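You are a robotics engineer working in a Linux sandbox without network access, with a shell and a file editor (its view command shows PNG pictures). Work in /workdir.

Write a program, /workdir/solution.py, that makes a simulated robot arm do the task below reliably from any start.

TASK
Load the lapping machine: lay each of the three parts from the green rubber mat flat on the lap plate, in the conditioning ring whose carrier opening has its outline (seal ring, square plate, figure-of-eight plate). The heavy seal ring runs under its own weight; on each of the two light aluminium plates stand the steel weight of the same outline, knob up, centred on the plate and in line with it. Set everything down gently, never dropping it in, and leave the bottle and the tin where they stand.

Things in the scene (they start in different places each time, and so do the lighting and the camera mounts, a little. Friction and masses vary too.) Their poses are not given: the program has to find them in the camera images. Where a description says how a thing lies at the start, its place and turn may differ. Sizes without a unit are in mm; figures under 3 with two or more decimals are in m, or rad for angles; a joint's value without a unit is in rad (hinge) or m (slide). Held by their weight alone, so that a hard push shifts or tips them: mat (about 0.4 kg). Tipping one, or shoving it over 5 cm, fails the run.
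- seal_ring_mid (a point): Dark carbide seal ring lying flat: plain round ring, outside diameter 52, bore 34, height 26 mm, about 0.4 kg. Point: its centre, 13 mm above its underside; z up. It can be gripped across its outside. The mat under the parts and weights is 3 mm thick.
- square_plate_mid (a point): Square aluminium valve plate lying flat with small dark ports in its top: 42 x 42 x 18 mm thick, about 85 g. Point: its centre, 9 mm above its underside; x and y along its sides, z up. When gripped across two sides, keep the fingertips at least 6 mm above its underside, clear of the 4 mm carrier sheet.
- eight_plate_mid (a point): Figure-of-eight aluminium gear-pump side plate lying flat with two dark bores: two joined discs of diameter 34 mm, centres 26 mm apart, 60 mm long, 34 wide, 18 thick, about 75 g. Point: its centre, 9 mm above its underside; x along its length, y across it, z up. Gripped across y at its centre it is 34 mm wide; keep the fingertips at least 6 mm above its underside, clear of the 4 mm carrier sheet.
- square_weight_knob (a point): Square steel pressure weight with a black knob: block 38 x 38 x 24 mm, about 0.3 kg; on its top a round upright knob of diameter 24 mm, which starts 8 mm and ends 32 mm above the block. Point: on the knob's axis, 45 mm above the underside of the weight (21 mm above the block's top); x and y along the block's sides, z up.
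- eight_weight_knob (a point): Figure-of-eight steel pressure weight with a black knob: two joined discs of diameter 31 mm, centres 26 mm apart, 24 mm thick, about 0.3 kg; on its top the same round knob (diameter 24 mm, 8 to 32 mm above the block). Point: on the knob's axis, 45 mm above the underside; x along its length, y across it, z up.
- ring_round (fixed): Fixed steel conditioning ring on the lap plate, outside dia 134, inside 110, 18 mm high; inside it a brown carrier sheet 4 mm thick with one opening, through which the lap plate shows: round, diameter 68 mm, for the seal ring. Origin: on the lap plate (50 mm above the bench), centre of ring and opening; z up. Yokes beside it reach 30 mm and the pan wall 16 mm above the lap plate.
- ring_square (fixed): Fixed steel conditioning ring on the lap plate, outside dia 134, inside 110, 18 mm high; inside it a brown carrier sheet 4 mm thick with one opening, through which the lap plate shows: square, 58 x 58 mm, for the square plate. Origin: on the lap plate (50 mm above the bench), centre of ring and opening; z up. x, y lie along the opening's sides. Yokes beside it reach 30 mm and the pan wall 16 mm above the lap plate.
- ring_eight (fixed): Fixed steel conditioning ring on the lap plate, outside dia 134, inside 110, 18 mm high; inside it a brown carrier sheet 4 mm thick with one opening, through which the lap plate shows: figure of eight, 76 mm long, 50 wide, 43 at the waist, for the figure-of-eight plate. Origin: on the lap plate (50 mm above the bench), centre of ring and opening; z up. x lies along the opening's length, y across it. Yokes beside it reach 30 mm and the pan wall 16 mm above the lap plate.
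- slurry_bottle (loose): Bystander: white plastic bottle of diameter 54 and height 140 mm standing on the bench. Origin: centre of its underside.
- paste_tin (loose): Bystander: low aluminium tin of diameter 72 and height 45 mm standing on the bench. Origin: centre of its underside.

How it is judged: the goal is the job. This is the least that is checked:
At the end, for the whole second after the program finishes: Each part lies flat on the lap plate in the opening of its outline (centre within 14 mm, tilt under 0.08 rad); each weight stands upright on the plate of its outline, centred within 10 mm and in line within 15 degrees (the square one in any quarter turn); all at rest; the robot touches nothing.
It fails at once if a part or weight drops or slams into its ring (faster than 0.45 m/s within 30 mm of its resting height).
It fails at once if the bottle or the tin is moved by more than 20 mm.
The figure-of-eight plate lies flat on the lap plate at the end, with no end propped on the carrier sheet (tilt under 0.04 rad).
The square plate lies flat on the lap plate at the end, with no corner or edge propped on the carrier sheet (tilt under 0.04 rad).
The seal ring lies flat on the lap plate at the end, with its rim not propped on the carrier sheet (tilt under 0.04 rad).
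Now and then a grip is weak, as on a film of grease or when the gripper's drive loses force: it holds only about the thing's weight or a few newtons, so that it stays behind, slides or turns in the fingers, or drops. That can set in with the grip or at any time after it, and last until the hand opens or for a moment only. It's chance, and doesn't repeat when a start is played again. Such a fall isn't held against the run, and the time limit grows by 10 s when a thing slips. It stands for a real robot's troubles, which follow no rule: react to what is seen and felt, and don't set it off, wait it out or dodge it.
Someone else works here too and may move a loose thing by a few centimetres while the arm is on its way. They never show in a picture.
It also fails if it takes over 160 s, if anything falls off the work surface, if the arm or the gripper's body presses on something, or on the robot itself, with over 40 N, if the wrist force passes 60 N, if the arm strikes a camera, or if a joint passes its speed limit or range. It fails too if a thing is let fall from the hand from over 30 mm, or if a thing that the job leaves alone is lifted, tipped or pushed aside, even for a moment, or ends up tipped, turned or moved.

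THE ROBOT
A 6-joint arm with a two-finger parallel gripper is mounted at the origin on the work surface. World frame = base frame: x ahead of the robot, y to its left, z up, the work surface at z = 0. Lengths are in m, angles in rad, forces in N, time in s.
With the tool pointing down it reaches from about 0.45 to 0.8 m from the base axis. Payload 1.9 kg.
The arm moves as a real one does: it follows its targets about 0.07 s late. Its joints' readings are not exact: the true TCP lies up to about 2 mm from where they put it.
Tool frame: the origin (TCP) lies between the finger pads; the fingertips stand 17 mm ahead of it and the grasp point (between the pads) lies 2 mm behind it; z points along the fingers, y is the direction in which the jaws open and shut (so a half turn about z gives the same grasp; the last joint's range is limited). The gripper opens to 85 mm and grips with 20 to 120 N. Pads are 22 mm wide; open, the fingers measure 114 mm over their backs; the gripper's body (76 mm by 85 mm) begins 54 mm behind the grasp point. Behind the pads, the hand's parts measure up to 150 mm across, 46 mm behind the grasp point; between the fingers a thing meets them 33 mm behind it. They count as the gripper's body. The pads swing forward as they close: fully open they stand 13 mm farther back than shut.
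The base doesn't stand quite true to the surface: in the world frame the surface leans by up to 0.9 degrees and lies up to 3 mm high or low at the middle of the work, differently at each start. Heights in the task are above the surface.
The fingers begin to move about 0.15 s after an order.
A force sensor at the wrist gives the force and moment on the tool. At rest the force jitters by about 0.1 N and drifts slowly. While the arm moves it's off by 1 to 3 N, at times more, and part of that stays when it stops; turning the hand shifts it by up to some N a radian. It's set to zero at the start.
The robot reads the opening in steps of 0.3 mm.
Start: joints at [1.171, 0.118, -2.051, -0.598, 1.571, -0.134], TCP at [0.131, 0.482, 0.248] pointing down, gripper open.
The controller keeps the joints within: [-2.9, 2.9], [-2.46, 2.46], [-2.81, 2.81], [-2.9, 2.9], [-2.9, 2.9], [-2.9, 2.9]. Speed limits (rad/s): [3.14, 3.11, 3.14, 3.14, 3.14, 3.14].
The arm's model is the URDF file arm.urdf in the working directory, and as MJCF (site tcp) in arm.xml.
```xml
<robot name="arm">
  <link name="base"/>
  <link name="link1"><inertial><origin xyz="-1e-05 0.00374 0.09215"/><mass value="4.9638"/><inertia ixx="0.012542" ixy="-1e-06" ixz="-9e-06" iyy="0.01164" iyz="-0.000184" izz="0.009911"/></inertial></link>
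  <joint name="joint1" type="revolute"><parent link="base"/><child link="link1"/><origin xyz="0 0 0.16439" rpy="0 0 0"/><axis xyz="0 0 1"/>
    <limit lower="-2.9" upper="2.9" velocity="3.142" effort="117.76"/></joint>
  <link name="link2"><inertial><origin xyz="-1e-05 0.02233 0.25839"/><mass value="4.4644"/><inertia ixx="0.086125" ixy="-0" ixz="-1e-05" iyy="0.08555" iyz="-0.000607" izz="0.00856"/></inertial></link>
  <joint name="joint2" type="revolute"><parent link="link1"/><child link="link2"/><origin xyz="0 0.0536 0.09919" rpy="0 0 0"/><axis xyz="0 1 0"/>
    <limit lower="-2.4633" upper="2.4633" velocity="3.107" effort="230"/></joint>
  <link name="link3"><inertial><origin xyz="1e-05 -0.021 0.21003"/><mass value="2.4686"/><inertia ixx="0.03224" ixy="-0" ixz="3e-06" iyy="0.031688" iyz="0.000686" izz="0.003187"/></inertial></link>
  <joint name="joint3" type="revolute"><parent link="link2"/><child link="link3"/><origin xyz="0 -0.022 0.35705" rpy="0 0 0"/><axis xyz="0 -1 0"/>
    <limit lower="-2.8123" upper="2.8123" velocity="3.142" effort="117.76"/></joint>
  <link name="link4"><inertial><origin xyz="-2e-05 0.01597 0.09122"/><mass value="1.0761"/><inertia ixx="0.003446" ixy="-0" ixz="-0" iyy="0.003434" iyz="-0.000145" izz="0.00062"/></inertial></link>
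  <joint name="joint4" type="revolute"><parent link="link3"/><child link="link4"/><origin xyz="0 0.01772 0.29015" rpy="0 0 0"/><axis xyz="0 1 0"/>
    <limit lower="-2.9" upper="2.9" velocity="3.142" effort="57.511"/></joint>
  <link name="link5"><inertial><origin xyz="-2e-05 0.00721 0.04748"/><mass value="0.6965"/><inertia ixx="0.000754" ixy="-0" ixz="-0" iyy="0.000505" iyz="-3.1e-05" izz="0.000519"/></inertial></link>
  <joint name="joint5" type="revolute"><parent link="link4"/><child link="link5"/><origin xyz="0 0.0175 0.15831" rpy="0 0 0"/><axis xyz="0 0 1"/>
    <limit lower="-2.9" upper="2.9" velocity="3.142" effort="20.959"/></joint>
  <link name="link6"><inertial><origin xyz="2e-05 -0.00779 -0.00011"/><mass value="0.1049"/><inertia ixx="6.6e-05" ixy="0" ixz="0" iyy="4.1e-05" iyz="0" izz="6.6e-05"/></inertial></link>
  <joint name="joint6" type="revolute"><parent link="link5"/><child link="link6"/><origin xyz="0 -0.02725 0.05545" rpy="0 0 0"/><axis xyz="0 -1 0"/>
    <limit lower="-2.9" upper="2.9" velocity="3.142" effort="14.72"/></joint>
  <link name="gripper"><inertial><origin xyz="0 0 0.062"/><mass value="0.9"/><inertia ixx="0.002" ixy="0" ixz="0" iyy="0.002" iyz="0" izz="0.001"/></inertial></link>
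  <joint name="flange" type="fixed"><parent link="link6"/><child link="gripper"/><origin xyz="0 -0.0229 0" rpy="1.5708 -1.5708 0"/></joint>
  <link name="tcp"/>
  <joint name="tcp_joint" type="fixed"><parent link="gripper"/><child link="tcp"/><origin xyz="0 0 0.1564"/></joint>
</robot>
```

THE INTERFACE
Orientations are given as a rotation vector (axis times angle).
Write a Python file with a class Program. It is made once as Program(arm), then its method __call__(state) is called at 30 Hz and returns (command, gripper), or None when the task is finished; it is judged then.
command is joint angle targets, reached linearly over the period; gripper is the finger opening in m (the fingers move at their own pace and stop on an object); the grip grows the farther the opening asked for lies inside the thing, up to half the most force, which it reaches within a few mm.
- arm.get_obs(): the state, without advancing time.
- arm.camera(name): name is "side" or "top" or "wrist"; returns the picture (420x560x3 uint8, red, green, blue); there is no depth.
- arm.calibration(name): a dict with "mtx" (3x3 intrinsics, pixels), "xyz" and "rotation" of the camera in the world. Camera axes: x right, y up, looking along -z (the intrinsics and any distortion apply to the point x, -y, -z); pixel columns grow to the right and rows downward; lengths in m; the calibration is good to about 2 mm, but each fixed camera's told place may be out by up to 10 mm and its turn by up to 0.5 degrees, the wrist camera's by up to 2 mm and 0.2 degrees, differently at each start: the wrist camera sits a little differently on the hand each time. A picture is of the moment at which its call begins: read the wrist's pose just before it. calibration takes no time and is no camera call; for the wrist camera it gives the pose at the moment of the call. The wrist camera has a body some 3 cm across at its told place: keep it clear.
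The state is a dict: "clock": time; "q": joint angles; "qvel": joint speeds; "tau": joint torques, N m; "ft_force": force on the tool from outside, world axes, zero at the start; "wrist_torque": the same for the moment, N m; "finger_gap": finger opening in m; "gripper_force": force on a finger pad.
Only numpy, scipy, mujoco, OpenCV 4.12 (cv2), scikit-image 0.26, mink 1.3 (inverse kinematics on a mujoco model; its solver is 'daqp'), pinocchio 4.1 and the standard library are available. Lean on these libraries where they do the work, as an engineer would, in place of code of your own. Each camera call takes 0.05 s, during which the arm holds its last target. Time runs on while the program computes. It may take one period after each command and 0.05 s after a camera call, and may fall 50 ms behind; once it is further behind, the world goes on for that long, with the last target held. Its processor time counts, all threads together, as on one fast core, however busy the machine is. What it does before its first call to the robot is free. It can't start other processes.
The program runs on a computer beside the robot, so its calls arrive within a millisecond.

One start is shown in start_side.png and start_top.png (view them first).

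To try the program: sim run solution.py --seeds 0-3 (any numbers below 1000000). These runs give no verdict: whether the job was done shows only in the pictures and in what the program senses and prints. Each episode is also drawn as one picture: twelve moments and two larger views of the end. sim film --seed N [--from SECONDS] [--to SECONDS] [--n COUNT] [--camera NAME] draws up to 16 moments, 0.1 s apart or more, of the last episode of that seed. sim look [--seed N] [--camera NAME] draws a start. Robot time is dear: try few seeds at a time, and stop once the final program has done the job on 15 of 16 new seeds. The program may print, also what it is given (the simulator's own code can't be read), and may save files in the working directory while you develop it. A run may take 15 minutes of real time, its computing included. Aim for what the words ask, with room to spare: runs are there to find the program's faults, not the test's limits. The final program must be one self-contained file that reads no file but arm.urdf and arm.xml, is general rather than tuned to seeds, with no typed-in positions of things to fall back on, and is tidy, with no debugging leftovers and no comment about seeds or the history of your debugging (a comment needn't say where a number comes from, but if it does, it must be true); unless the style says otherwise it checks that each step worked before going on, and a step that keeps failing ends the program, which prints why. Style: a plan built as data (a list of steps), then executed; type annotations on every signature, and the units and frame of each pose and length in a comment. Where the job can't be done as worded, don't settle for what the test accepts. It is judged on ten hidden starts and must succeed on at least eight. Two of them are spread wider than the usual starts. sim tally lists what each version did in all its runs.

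View /workdir/start_side.png

View /workdir/start_top.png

```bash
cd /workdir; ls -la; cat arm.xml; sim --help; nproc
```

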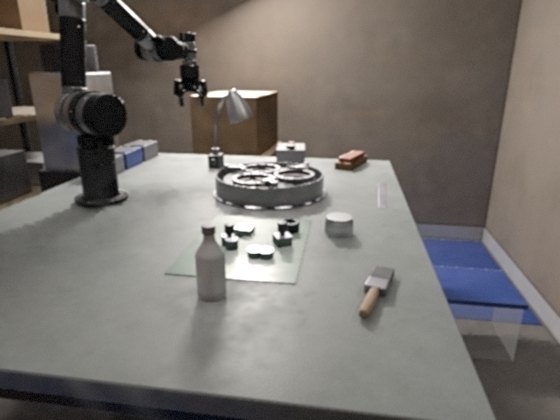

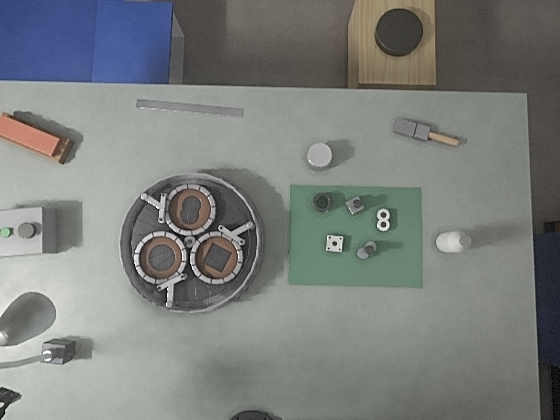

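```text
total 616
drwxr-xr-x  3 agent agent   4096 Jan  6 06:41 .
drwxr-xr-x 23 root  root    4096 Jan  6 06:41 ..
-rw-r--r--  1 agent agent   3038 Jan  1  1970 arm.urdf
-rw-r--r--  1 agent agent   2075 Jan  1  1970 arm.xml
drwxr-xr-x  2 agent agent   4096 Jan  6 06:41 pics
-rw-r--r--  1 agent agent 290347 Jan  1  1970 start_side.png
-rw-r--r--  1 agent agent 315535 Jan  1  1970 start_top.png
<mujoco model="arm">
  <compiler angle="radian" eulerseq="XYZ"/>
  <worldbody>
    <body name="link1" pos="0 0 0.16439" euler="0 0 0">
      <joint name="joint1" axis="0 0 1" range="-2.9 2.9" armature="2.7"/>
      <inertial pos="-1e-05 0.00374 0.09215" mass="4.9638" fullinertia="0.012542 0.01164 0.009911 -1e-06 -9e-06 -0.000184"/>
      <body name="link2" pos="0 0.0536 0.09919" euler="0 0 0">
        <joint name="joint2" axis="0 1 0" range="-2.4633 2.4633" armature="7.08"/>
        <inertial pos="-1e-05 0.02233 0.25839" mass="4.4644" fullinertia="0.086125 0.08555 0.00856 -0 -1e-05 -0.000607"/>
        <body name="link3" pos="0 -0.022 0.35705" euler="0 0 0">
          <joint name="joint3" axis="0 -1 0" range="-2.8123 2.8123" armature="2.45"/>
          <inertial pos="1e-05 -0.021 0.21003" mass="2.4686" fullinertia="0.03224 0.031688 0.003187 -0 3e-06 0.000686"/>
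          <body name="link4" pos="0 0.01772 0.29015" euler="0 0 0">
            <joint name="joint4" axis="0 1 0" range="-2.9 2.9" armature="0.511"/>
            <inertial pos="-2e-05 0.01597 0.09122" mass="1.0761" fullinertia="0.003446 0.003434 0.00062 -0 -0 -0.000145"/>
            <body name="link5" pos="0 0.0175 0.15831" euler="0 0 0">
              <joint name="joint5" axis="0 0 1" range="-2.9 2.9" armature="0.273"/>
              <inertial pos="-2e-05 0.00721 0.04748" mass="0.6965" fullinertia="0.000754 0.000505 0.000519 -0 -0 -3.1e-05"/>
              <body name="link6" pos="0 -0.02725 0.05545" euler="0 0 0">
                <joint name="joint6" axis="0 -1 0" range="-2.9 2.9" armature="0.228"/>
                <inertial pos="2e-05 -0.00779 -0.00011" mass="0.1049" fullinertia="6.6e-05 4.1e-05 6.6e-05 0 0 0"/>
                <body name="gripper" pos="0 -0.0229 0" euler="1.5708 -1.5708 0">
                  <inertial pos="0 0 0.062" mass="0.9" diaginertia="0.002 0.002 0.001"/>
                  <site name="tcp" pos="0 0 0.1564"/>
                </body>
              </body>
            </body>
          </body>
        </body>
      </body>
    </body>
  </worldbody>
</mujoco>usage: sim [-h] {run,look,film,tally} ...

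positional arguments:
  {run,look,film,tally}

options:
  -h, --help            show this help message and exit
4
```

```bash
cd /workdir; sim run --help; sim look --help; sim film --help; sim tally; ls pics; python3 -V; cat arm.urdf | head -5
```

```bash
cd /workdir; for s in 1 2 3 4 5 6; do sim look --seed $s --camera top; done; sim look --seed 1 --camera wrist; ls pics
```

```text
usage: sim run [-h] [--seeds SEEDS] [--film] program

positional arguments:
  program

options:
  -h, --help     show this help message and exit
  --seeds SEEDS
  --film
usage: sim look [-h] [--seed SEED] [--camera CAMERA]

options:
  -h, --help       show this help message and exit
  --seed SEED
  --camera CAMERA
usage: sim film [-h] [--seed SEED] [--from START] [--to STOP] [--n N]
                [--camera CAMERA]

options:
  -h, --help       show this help message and exit
  --seed SEED
  --from START
  --to STOP
  --n N
  --camera CAMERA
no runs yet
Python 3.13.15
<robot name="arm">
  <link name="base"/>
  <link name="link1"><inertial><origin xyz="-1e-05 0.00374 0.09215"/><mass value="4.9638"/><inertia ixx="0.012542" ixy="-1e-06" ixz="-9e-06" iyy="0.01164" iyz="-0.000184" izz="0.009911"/></inertial></link>
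  <joint name="joint1" type="revolute"><parent link="base"/><child link="link1"/><origin xyz="0 0 0.16439" rpy="0 0 0"/><axis xyz="0 0 1"/>
    <limit lower="-2.9" upper="2.9" velocity="3.142" effort="117.76"/></joint>
```

```text
picture: /workdir/pics/look_1.png
picture: /workdir/pics/look_2.png
picture: /workdir/pics/look_3.png
picture: /workdir/pics/look_4.png
picture: /workdir/pics/look_5.png
picture: /workdir/pics/look_6.png
picture: /workdir/pics/look_7.png
look_1.png
look_2.png
look_3.png
look_4.png
look_5.png
look_6.png
look_7.png
```

```bash
cd /workdir; python3 -c "
import cv2,numpy as np
a=[cv2.imread(f'pics/look_{i}.png') for i in range(1,8)]
print([x.shape for x in a])
cv2.imwrite('m.png',np.vstack([np.hstack(a[0:3]),np.hstack(a[3:6])]))"
```

View /workdir/m.png

View /workdir/pics/look_7.png

```text
[(420, 560, 3), (420, 560, 3), (420, 560, 3), (420, 560, 3), (420, 560, 3), (420, 560, 3), (420, 560, 3)]
```

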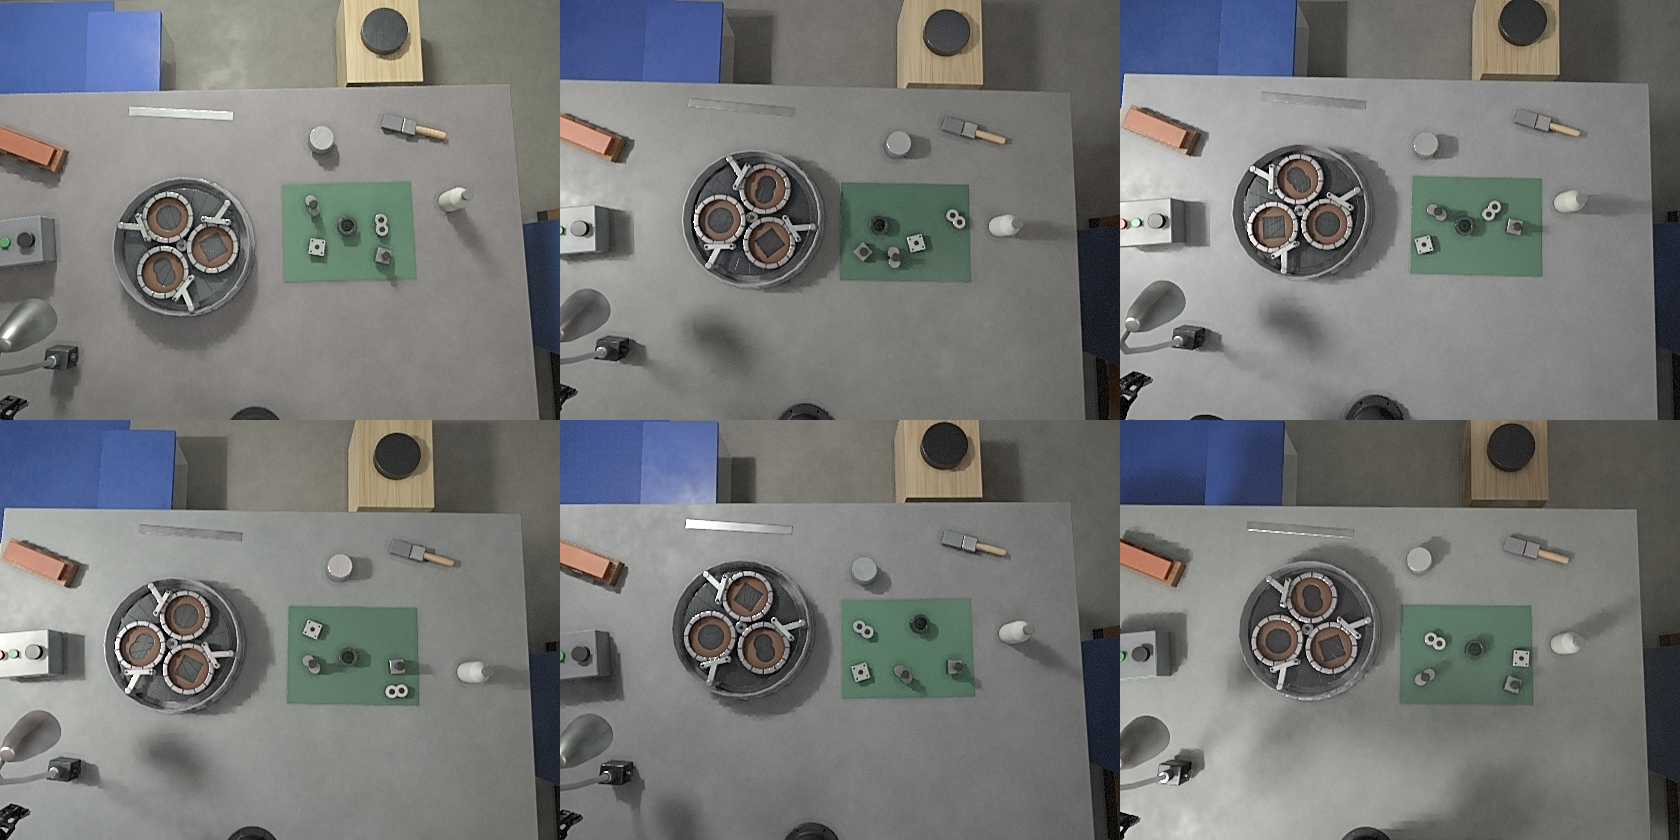

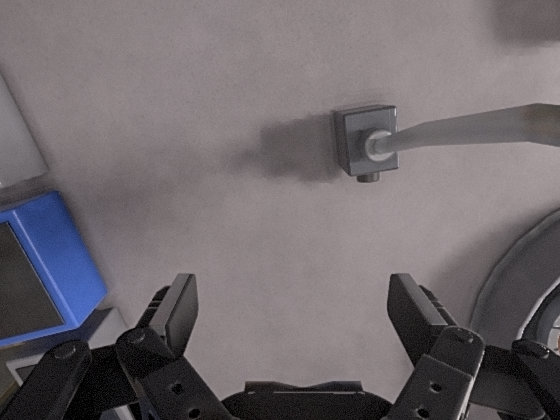

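```bash
cd /workdir; mkdir -p d; cat > p0.py <<'E'
import numpy as np, mujoco, cv2
from scipy.spatial.transform import Rotation as R
np.set_printoptions(precision=4,suppress=True)
class Program:
    def __init__(s,arm):
        s.arm=arm
    def __call__(s,st):
        print(st)
        m=mujoco.MjModel.from_xml_path('arm.xml');d=mujoco.MjData(m);d.qpos[:]=st['q'];mujoco.mj_kinematics(m,d)
        p=d.site_xpos[0];Rt=d.site_xmat[0].reshape(3,3);print(p,Rt)
        for n in ['top','side','wrist']:
            c=s.arm.calibration(n);print(n,c)
            cv2.imwrite(f'd/{n}.png',s.arm.camera(n)[...,::-1])
        Rc=R.from_rotvec(c['rotation']).as_matrix()
        print(Rt.T@(c['xyz']-p),Rt.T@Rc)
E
sim run p0.py --seeds 1; ls d pics
```

```text
seed 1: ran (1.45 s)
  peaks (forces smoothed over 0.04 s; joint_speed as a share of its limit): {'wrist_N': 0.02, 'joint_speed': 0.0}
  printed:
    {'clock': 0.0, 'q': array([ 1.171 ,  0.1182, -2.0514, -0.5976,  1.5708, -0.134 ]), 'qvel': array([-0.0007,  0.0007, -0.0031,  0.0001,  0.0039,  0.0027]), 'tau': array([ -0.2324, -25.0675,  18.3992,  -4.4014,  -0.    ,   0.0113]), 'ft_force': array([0., 0., 0.]), 'wrist_torque': array([0.0113, 0.0076, 0.0043]), 'gripper_force': 0.0, 'finger_gap': 0.085492}
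    [0.1312 0.4822 0.2478] [[ 0.2627  0.9649 -0.0005]
     [ 0.9649 -0.2627 -0.0011]
     [-0.0012 -0.0002 -1.    ]]
    top {'mtx': array([[440.9376,   0.    , 284.6325],
           [  0.    , 440.9376, 203.9977],
           [  0.    ,   0.    ,   1.    ]]), 'xyz': array([ 0.4715, -0.0807,  1.2154]), 'rotation': array([ 0.0894, -0.0837, -1.5893])}
    side {'mtx': array([[423.7522,   0.    , 279.7954],
           [  0.    , 423.7522, 204.4491],
           [  0.    ,   0.    ,   1.    ]]), 'xyz': array([ 0.7676, -1.1619,  0.4064]), 'rotation': array([1.2546, 0.1194, 0.0899])}
    wrist {'mtx': array([[331.4898,   0.    , 277.3373],
           [  0.    , 331.4898, 207.3143],
           [  0.    ,   0.    ,   1.    ]]), 'xyz': array([0.1454, 0.5638, 0.3744]), 'rotation': array([-0.323 ,  0.0437, -0.2646])}
    [ 0.0822 -0.0078 -0.1267] [[-0.0012  0.9481  0.3181]
     [ 1.      0.0011  0.0005]
     [ 0.0002  0.3181 -0.9481]]
1 run
d:
side.png
top.png
wrist.png

pics:
look_1.png
look_2.png
look_3.png
look_4.png
look_5.png
look_6.png
look_7.png
```

```bash
cd /workdir; python3 -c "
import cv2,numpy as np
a=[cv2.resize(cv2.imread(f'd/{n}.png'),None,fx=1.8,fy=1.8,interpolation=cv2.INTER_CUBIC) for n in ['top','side']]
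cv2.imwrite('m.png',np.hstack(a))"
```

View /workdir/m.png

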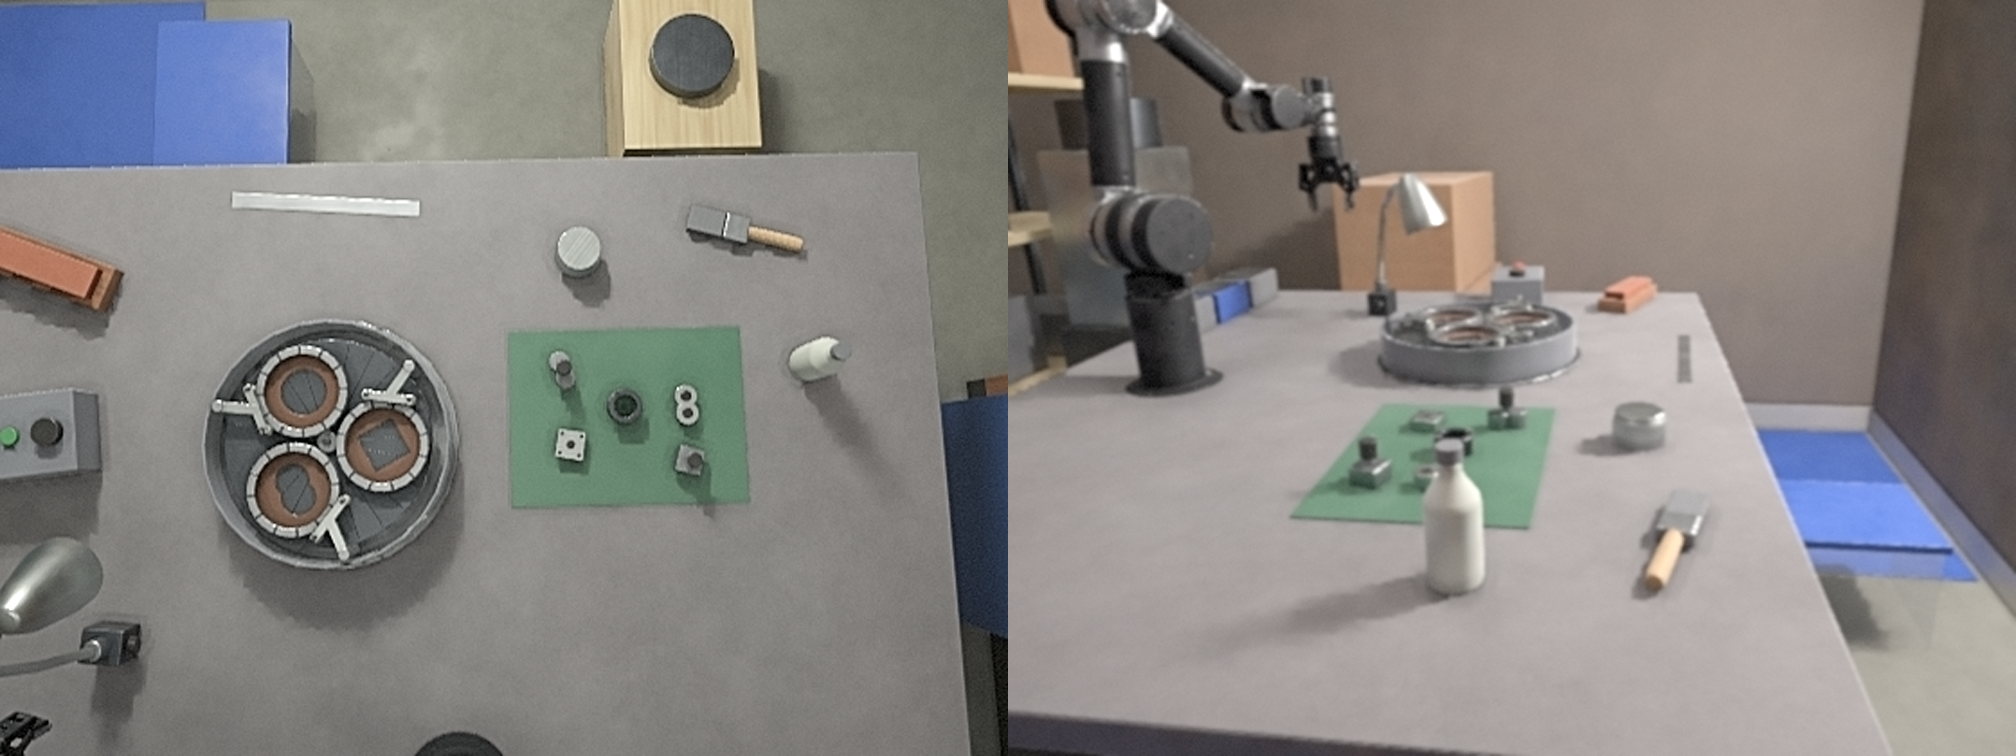

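```bash
cd /workdir; cat > p1.py <<'E'
import numpy as np, mujoco, cv2, mink, pickle, time
from scipy.spatial.transform import Rotation as R
np.set_printoptions(precision=4,suppress=True)
def down(yaw): return R.from_euler('z',yaw).as_matrix()@np.diag([1.,-1,-1])
class Program:
    def __init__(s,arm):
        s.arm=arm; s.m=mujoco.MjModel.from_xml_path('arm.xml'); s.cfg=mink.Configuration(s.m)
        s.task=mink.FrameTask('tcp','site',1.,1.,lm_damping=1e-6); s.g=s.run(); s.log=[]
    def __call__(s,st):
        s.st=st
        return next(s.g,None)
    def ik(s,p,yaw):
        s.task.set_target(mink.SE3.from_rotation_and_translation(mink.SO3.from_matrix(down(yaw)),p))
        for i in range(3):
            s.cfg.integrate_inplace(mink.solve_ik(s.cfg,[s.task],1.,'daqp',damping=1e-8),1.)
        return s.cfg.q.copy()
    def move(s,p,yaw,v=0.3):
        p=np.array(p);T=max(np.linalg.norm(p-s.p)/v,abs(yaw-s.yaw)/1.0,.5);n=int(T*30)
        for i in range(1,n+1):
            u=i/n;u=u**3*(10-15*u+6*u*u)
            yield s.ik(s.p+(p-s.p)*u,s.yaw+(yaw-s.yaw)*u),.085
        s.p=p;s.yaw=yaw
        for i in range(9): yield s.cfg.q.copy(),.085
    def snap(s,n='wrist'):
        c=s.arm.calibration(n);im=s.arm.camera(n);s.log.append((n,c,im,s.st['q']));print(n,s.st['clock'],s.st['q'],s.st['q']-s.cfg.q,s.st['ft_force']);return c,im
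    def run(s):
        s.cfg.update(s.st['q']);T=s.cfg.get_transform_frame_to_world('tcp','site');s.p=T.translation();M=T.rotation().as_matrix();s.yaw=np.arctan2(M[1,0],M[0,0])
        c,im=s.snap('top');s.snap('side')
        def bp(uv,z):
            d=np.linalg.solve(c['mtx'],[*uv,1])*[1,-1,-1];d=R.from_rotvec(c['rotation']).apply(d);return c['xyz']+d*(z-c['xyz'][2])/d[2]
        f=cv2.GaussianBlur(im,(0,0),1).astype(float)
        g=(f[...,1]>1.25*f[...,0])&(f[...,1]>1.1*f[...,2])
        n,l,st,ce=cv2.connectedComponentsWithStats(g.astype(np.uint8));mat=bp(ce[1+st[1:,4].argmax()],0)
        b=(f[...,0]>1.25*f[...,1]);b[:130]=0;b[:,:90]=0;b[330:]=0;b[:,300:]=0
        y,x=np.nonzero(b);mc=bp((x.mean(),y.mean()),.054);print(mat,mc)
        yield from s.move([*s.p[:2],.40],s.yaw)
        yield from s.move([mc[0],mc[1],.40],0.)
        yield from s.move([mc[0],mc[1],.27],0.);s.snap()
        yield from s.move([mc[0],mc[1],.19],0.);s.snap()
        yield from s.move([mc[0],mc[1],.19],1.2);s.snap()
        yield from s.move([mat[0],mat[1],.25],0.);s.snap()
        yield from s.move([mat[0],mat[1]+.06,.17],0.);s.snap()
        yield from s.move([mat[0],mat[1]-.06,.17],0.);s.snap()
        yield from s.move([mat[0],mat[1],.17],-1.2);s.snap()
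        yield from s.move([mat[0],mat[1]+.05,.12],.8);s.snap()
        import glob
        pickle.dump(s.log,open(f'd/log_{int(abs(mat[0]*1e5))}.pk','wb'))
E
sim run p1.py --seeds 0-3; ls d
```

```text
seed 0: ran (14.87 s)
  peaks (forces smoothed over 0.04 s; joint_speed as a share of its limit): {'wrist_N': 3.97, 'joint_speed': 0.63}
  printed:
    top 0.0 [ 1.171   0.1182 -2.0514 -0.5976  1.5708 -0.134 ] [0. 0. 0. 0. 0. 0.] [0. 0. 0.]
    side 0.0 [ 1.171   0.1182 -2.0514 -0.5976  1.5708 -0.134 ] [0. 0. 0. 0. 0. 0.] [0. 0. 0.]
    [ 0.5664 -0.2364  0.    ] [0.5984 0.1408 0.054 ]
    wrist 3.9 [ 0.122   0.3818 -1.6112 -0.4192  1.5708  0.1221] [-0.0001  0.0016  0.0005  0.0019  0.     -0.0001] [ 0.9201 -1.1476 -0.2751]
    wrist 4.75 [ 0.122   0.4968 -1.7439 -0.6725  1.5708  0.1221] [-0.0001 -0.0006  0.0022  0.0003  0.     -0.0001] [ 0.8495 -1.028   0.2549]
    wrist 6.3 [ 0.122   0.4968 -1.7461 -0.6731  1.5708 -1.0772] [-0.0001 -0.0006  0.0001 -0.0003  0.      0.0006] [ 0.0749  0.0372 -0.0086]
    wrist 7.9167 [-0.5053  0.4015 -1.656  -0.4871  1.5708 -0.5047] [-0.0009 -0.0009 -0.0014 -0.0009  0.     -0.0003] [ 0.9464 -0.5299  0.0916]
    wrist 8.7667 [-0.4153  0.4911 -1.8523 -0.7698  1.5708 -0.4148] [-0.0006  0.0023  0.001   0.0016  0.     -0.0001] [ 1.204  -0.9575 -0.1013]
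    wrist 9.6167 [-0.5873  0.5858 -1.6701 -0.6894  1.5708 -0.5861] [-0.0005 -0.0015  0.0013 -0.0014  0.      0.0007] [ 1.0949 -0.9196  0.093 ]
    wrist 11.1667 [-0.5049  0.5331 -1.7738 -0.7342  1.5708  0.695 ] [-0.0005  0.0008  0.0002  0.0013  0.     -0.0005] [-0.0975 -2.0043 -0.1166]
    wrist 13.5167 [-0.4301  0.6039 -1.8861 -0.9197  1.5708 -1.2299] [ 0.0001 -0.0006 -0.      0.      0.      0.0002] [0.313  0.0364 0.1855]
seed 1: ran (14.77 s)
  peaks (forces smoothed over 0.04 s; joint_speed as a share of its limit): {'wrist_N': 3.98, 'joint_speed': 0.63}
  printed:
    top 0.0 [ 1.171   0.1182 -2.0514 -0.5976  1.5708 -0.134 ] [0. 0. 0. 0. 0. 0.] [0. 0. 0.]
    side 0.0 [ 1.171   0.1182 -2.0514 -0.5976  1.5708 -0.134 ] [0. 0. 0. 0. 0. 0.] [0. 0. 0.]
    [ 0.5269 -0.2524  0.    ] [0.5018 0.2213 0.054 ]
    wrist 3.5 [ 0.2934  0.2111 -1.8492 -0.4868  1.5708  0.2931] [ 0.0002  0.0012  0.0006  0.002   0.     -0.0001] [-0.9326  0.2127 -0.0986]
    wrist 4.35 [ 0.2934  0.3504 -1.9898 -0.7714  1.5708  0.2931] [ 0.0002 -0.0001  0.0023  0.0004  0.     -0.0001] [-0.966   0.1768  0.0788]
    wrist 5.9 [ 0.2934  0.3504 -1.992  -0.772   1.5708 -0.9062] [ 0.0002 -0.0001  0.0001 -0.0002  0.      0.0006] [-0.0775  0.0078  0.0918]
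    wrist 7.8167 [-0.5625  0.3275 -1.7665 -0.5239  1.5708 -0.5617] [-0.0011 -0.0012 -0.0013 -0.0008  0.     -0.0003] [-0.9364  0.1143  0.3616]
    wrist 8.6667 [-0.4707  0.4234 -1.9722 -0.8221  1.5708 -0.4697] [-0.0011  0.0021  0.001   0.0016  0.     -0.0001] [-1.1257  0.1986 -0.0137]
    wrist 9.5167 [-0.6443  0.5284 -1.7771 -0.7392  1.5708 -0.6439] [ 0.0002 -0.0012  0.0017 -0.0015  0.      0.0007] [-0.8669  0.1908  0.1231]
    wrist 11.0667 [-0.5621  0.4706 -1.8873 -0.7852  1.5708  0.6381] [-0.0007  0.0007  0.0001  0.0013  0.     -0.0005] [-1.2416  0.9231  0.131 ]
    wrist 13.4167 [-0.4854  0.5479 -2.0068 -0.9845  1.5708 -1.2852] [ 0.0001 -0.0006  0.      0.      0.      0.0002] [-0.3113 -0.1511  0.1113]
seed 2: ran (14.87 s)
  peaks (forces smoothed over 0.04 s; joint_speed as a share of its limit): {'wrist_N': 3.97, 'joint_speed': 0.63}
  printed:
    top 0.0 [ 1.171   0.1182 -2.0514 -0.5976  1.5708 -0.134 ] [0. 0. 0. 0. 0. 0.] [0. 0. 0.]
    side 0.0 [ 1.171   0.1182 -2.0514 -0.5976  1.5708 -0.134 ] [0. 0. 0. 0. 0. 0.] [0. 0. 0.]
    [ 0.5564 -0.2548  0.    ] [0.5763 0.1381 0.054 ]
    wrist 3.8667 [ 0.1221  0.3252 -1.6943 -0.4456  1.5708  0.1221] [-0.0001  0.0016  0.0005  0.0019  0.     -0.0001] [-0.3354 -0.274   0.3381]
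    wrist 4.7167 [ 0.1221  0.4479 -1.8287 -0.7081  1.5708  0.1221] [-0.0001 -0.0004  0.0022  0.0003  0.     -0.0001] [-0.2266 -0.1818  0.1813]
    wrist 6.2667 [ 0.1221  0.4479 -1.8308 -0.7088  1.5708 -1.0773] [-0.0001 -0.0004  0.0001 -0.0003  0.      0.0006] [ 0.1592 -0.1516  0.1129]
    wrist 7.9167 [-0.5398  0.3969 -1.6628 -0.4894  1.5708 -0.5391] [-0.001  -0.0011 -0.0014 -0.0008  0.     -0.0003] [-0.3888 -0.2577  0.0534]
    wrist 8.7667 [-0.4509  0.4834 -1.8664 -0.776   1.5708 -0.4504] [-0.0006  0.0023  0.0009  0.0016  0.     -0.0001] [-0.3186 -0.3154 -0.2237]
    wrist 9.6167 [-0.6199  0.5861 -1.6695 -0.6894  1.5708 -0.6189] [-0.0004 -0.0013  0.0018 -0.0015  0.      0.0007] [-0.3128 -0.1327  0.0237]
    wrist 11.1667 [-0.5393  0.5293 -1.7808 -0.7374  1.5708  0.6607] [-0.0005  0.0008  0.0001  0.0013  0.     -0.0005] [-0.6194  0.1256  0.0698]
    wrist 13.5167 [-0.4655  0.5979 -1.899  -0.9267  1.5708 -1.2653] [ 0.0001 -0.0006  0.      0.      0.      0.0002] [-0.0786 -0.2131  0.0587]
seed 3: ran (15.1 s)
  peaks (forces smoothed over 0.04 s; joint_speed as a share of its limit): {'wrist_N': 3.97, 'joint_speed': 0.63}
  printed:
    top 0.0 [ 1.171   0.1182 -2.0514 -0.5976  1.5708 -0.134 ] [0. 0. 0. 0. 0. 0.] [0. 0. 0.]
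    side 0.0 [ 1.171   0.1182 -2.0514 -0.5976  1.5708 -0.134 ] [0. 0. 0. 0. 0. 0.] [0. 0. 0.]
    [ 0.5365 -0.2789  0.    ] [0.5886 0.2102 0.054 ]
    wrist 3.7667 [ 0.2356  0.4082 -1.5711 -0.4055  1.5708  0.2358] [-0.0002  0.0015  0.0005  0.0019  0.     -0.0001] [ 0.1377 -0.1674  0.0517]
    wrist 4.6167 [ 0.2356  0.5198 -1.7035 -0.655   1.5708  0.2358] [-0.0002 -0.0007  0.0021  0.0003  0.     -0.0001] [-0.1467 -0.3778  0.0286]
    wrist 6.1667 [ 0.2356  0.5198 -1.7055 -0.6555  1.5708 -0.9636] [-0.0002 -0.0007  0.0001 -0.0003  0.      0.0006] [-0.0537  0.1057 -0.1416]
    wrist 8.15 [-0.5902  0.3789 -1.6904 -0.4989  1.5708 -0.5903] [-0.0001 -0.0008 -0.0011 -0.0007  0.     -0.0002] [-0.0001 -0.3456 -0.1639]
    wrist 9.0 [-0.5052  0.4624 -1.9042 -0.7926  1.5708 -0.503 ] [-0.0022  0.0024  0.001   0.0017  0.     -0.0001] [ 0.2924 -0.5453 -0.2861]
    wrist 9.85 [-0.6679  0.5761 -1.689  -0.6985  1.5708 -0.6682] [ 0.001  -0.001   0.0016 -0.0015  0.      0.0007] [ 0.1242 -0.3547 -0.0218]
    wrist 11.4 [-0.591   0.5136 -1.8094 -0.7503  1.5708  0.6094] [-0.0009  0.0007  0.      0.0013  0.     -0.0005] [-0.2282 -0.367  -0.4166]
    wrist 13.75 [-0.518   0.5808 -1.9358 -0.9464  1.5708 -1.3178] [ 0.0001 -0.0006  0.      0.      0.      0.0002] [-0.0121 -0.282   0.0476]
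seed 0 drawn, picture: /workdir/pics/film_5_0.png
seed 1 drawn, picture: /workdir/pics/film_5_1.png
seed 2 drawn, picture: /workdir/pics/film_5_2.png
seed 3 drawn, picture: /workdir/pics/film_5_3.png
4 run
log_52686.pk
log_53651.pk
log_55643.pk
log_56641.pk
side.png
top.png
wrist.png
```

```bash
cd /workdir; python3 -c "
import cv2,numpy as np,pickle,glob
for k,f in enumerate(sorted(glob.glob('d/log*'))):
  L=pickle.load(open(f,'rb'));a=[x[2][...,::-1] for x in L[1:]]
  cv2.imwrite(f'm{k}.png',np.vstack([np.hstack(a[i:i+3]) for i in (0,3,6)]))"
```

View /workdir/m0.png

View /workdir/m2.png

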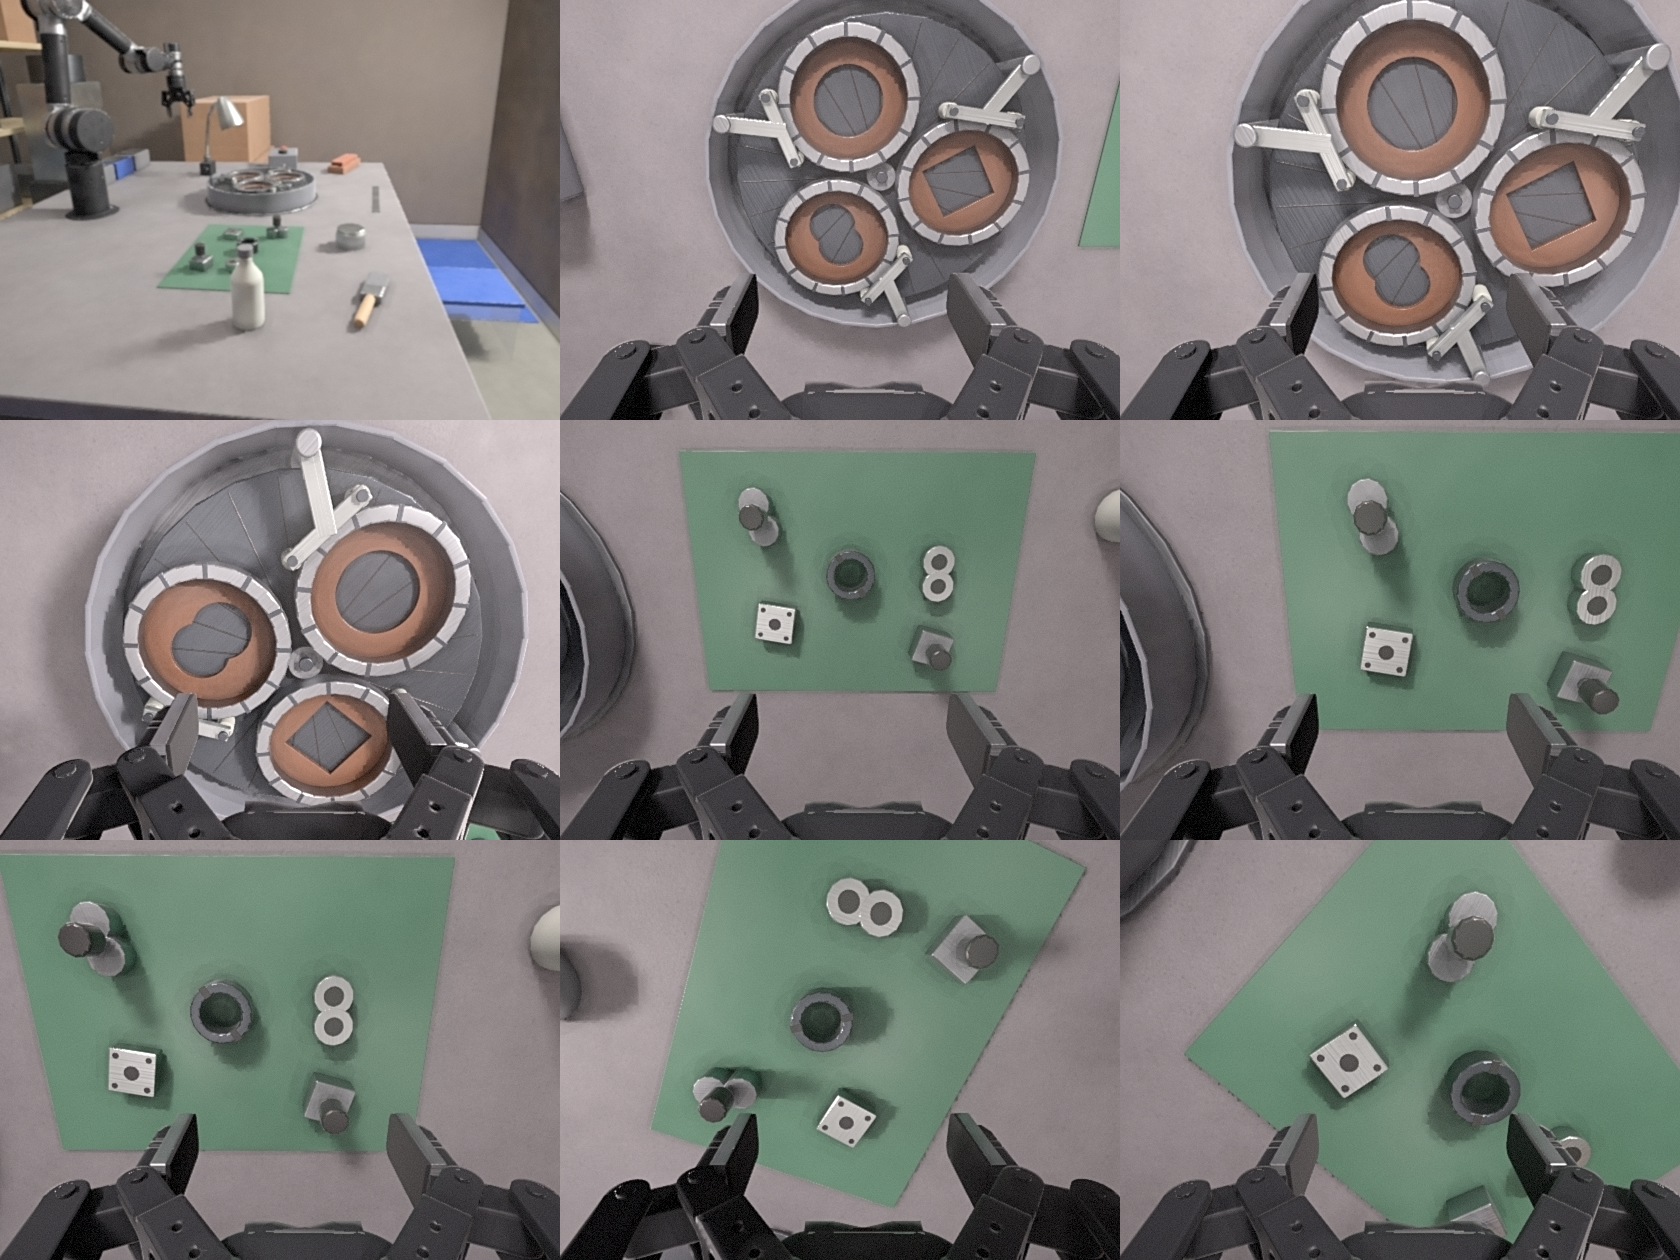

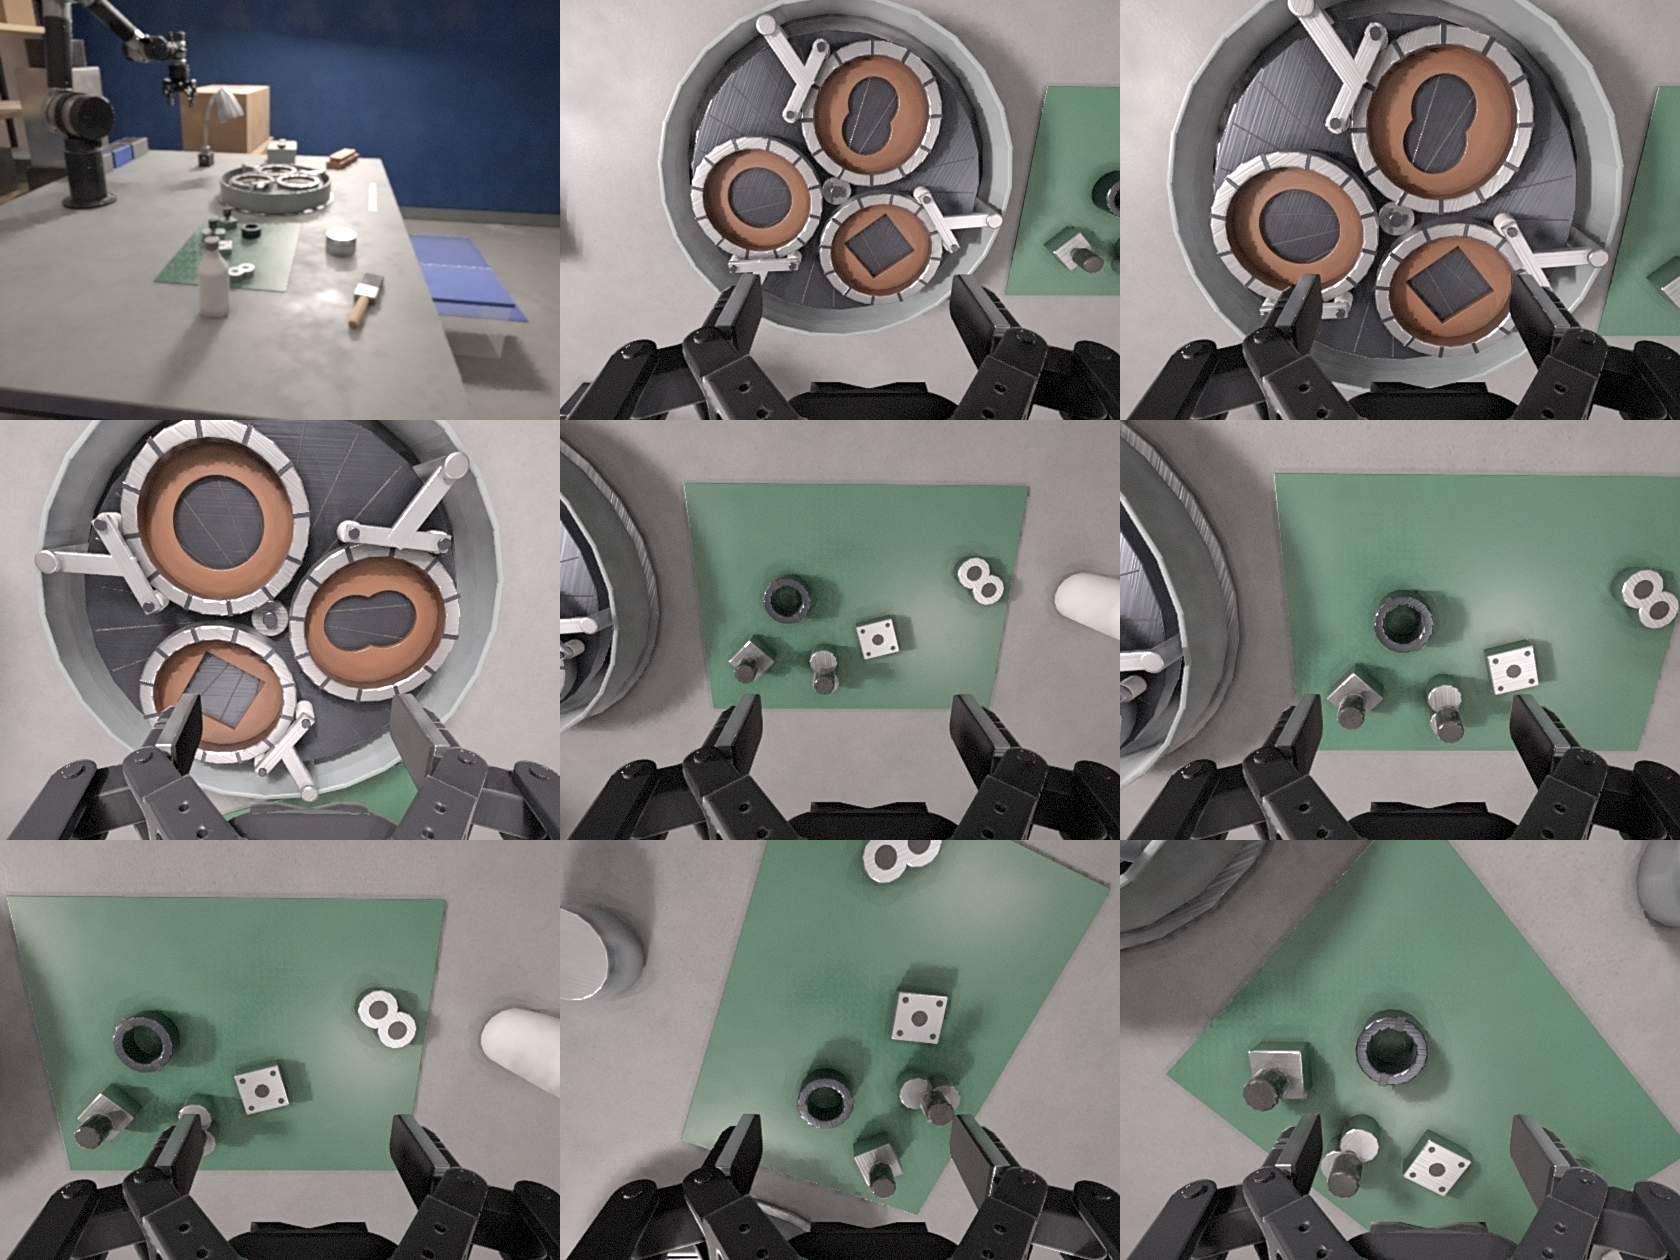

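```bash
cd /workdir; cat > rect.py <<'E'
import cv2,numpy as np,pickle,glob,mujoco
from scipy.spatial.transform import Rotation as R
def rect(c,im,ctr,z,half,res):
    Rc=R.from_rotvec(c['rotation']).as_matrix()@np.diag([1,-1,-1]);P=c['mtx']@np.c_[Rc.T,-Rc.T@c['xyz']]
    A=np.array([[res,0,ctr[0]-half],[0,res,ctr[1]-half],[0,0,z],[0,0,1]]);n=int(2*half/res)
    return cv2.warpPerspective(im,P@A,(n,n),flags=cv2.WARP_INVERSE_MAP|cv2.INTER_CUBIC)
def bp(c,uv,z):
    d=np.linalg.solve(c['mtx'],[*uv,1])*[1,-1,-1];d=R.from_rotvec(c['rotation']).apply(d);return c['xyz']+d*(z-c['xyz'][2])/d[2]
if __name__=='__main__':
  L=pickle.load(open('d/log_52686.pk','rb'))
  o=[]
  for i,uv,z in [(9,(228,222),.021),(7,(334,172),.021),(9,(366,250),.029),(9,(352,98),.059)]:
    _,c,im,q=L[i];o.append(rect(c,im,bp(c,uv,z),z,.04,.0002))
  _,c,im,q=L[2];o2=[rect(c,im,bp(c,(321,177),.068),z,.2,.0005) for z in (.054,.068)]
  cv2.imwrite('m.png',np.vstack([np.hstack(o),np.hstack(o2)])[...,::-1])
  m=mujoco.MjModel.from_xml_path('arm.xml');d=mujoco.MjData(m)
  for _,c,im,q in L[2:]:
    d.qpos[:]=q;mujoco.mj_kinematics(m,d);print(d.site_xmat[0].reshape(3,3).T@(c['xyz']-d.site_xpos[0]))
E
python3 rect.py
```

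View /workdir/m.png

```text
[ 0.0822285  -0.00775679 -0.12669698]
[ 0.08223051 -0.00775594 -0.12670003]
[ 0.08222878 -0.00775535 -0.12669784]
[ 0.08222889 -0.00775474 -0.12669279]
[ 0.08222981 -0.00775744 -0.12670006]
[ 0.08222794 -0.00775686 -0.12669283]
[ 0.08222997 -0.00775617 -0.12669614]
[ 0.08222977 -0.00775627 -0.12669948]
```

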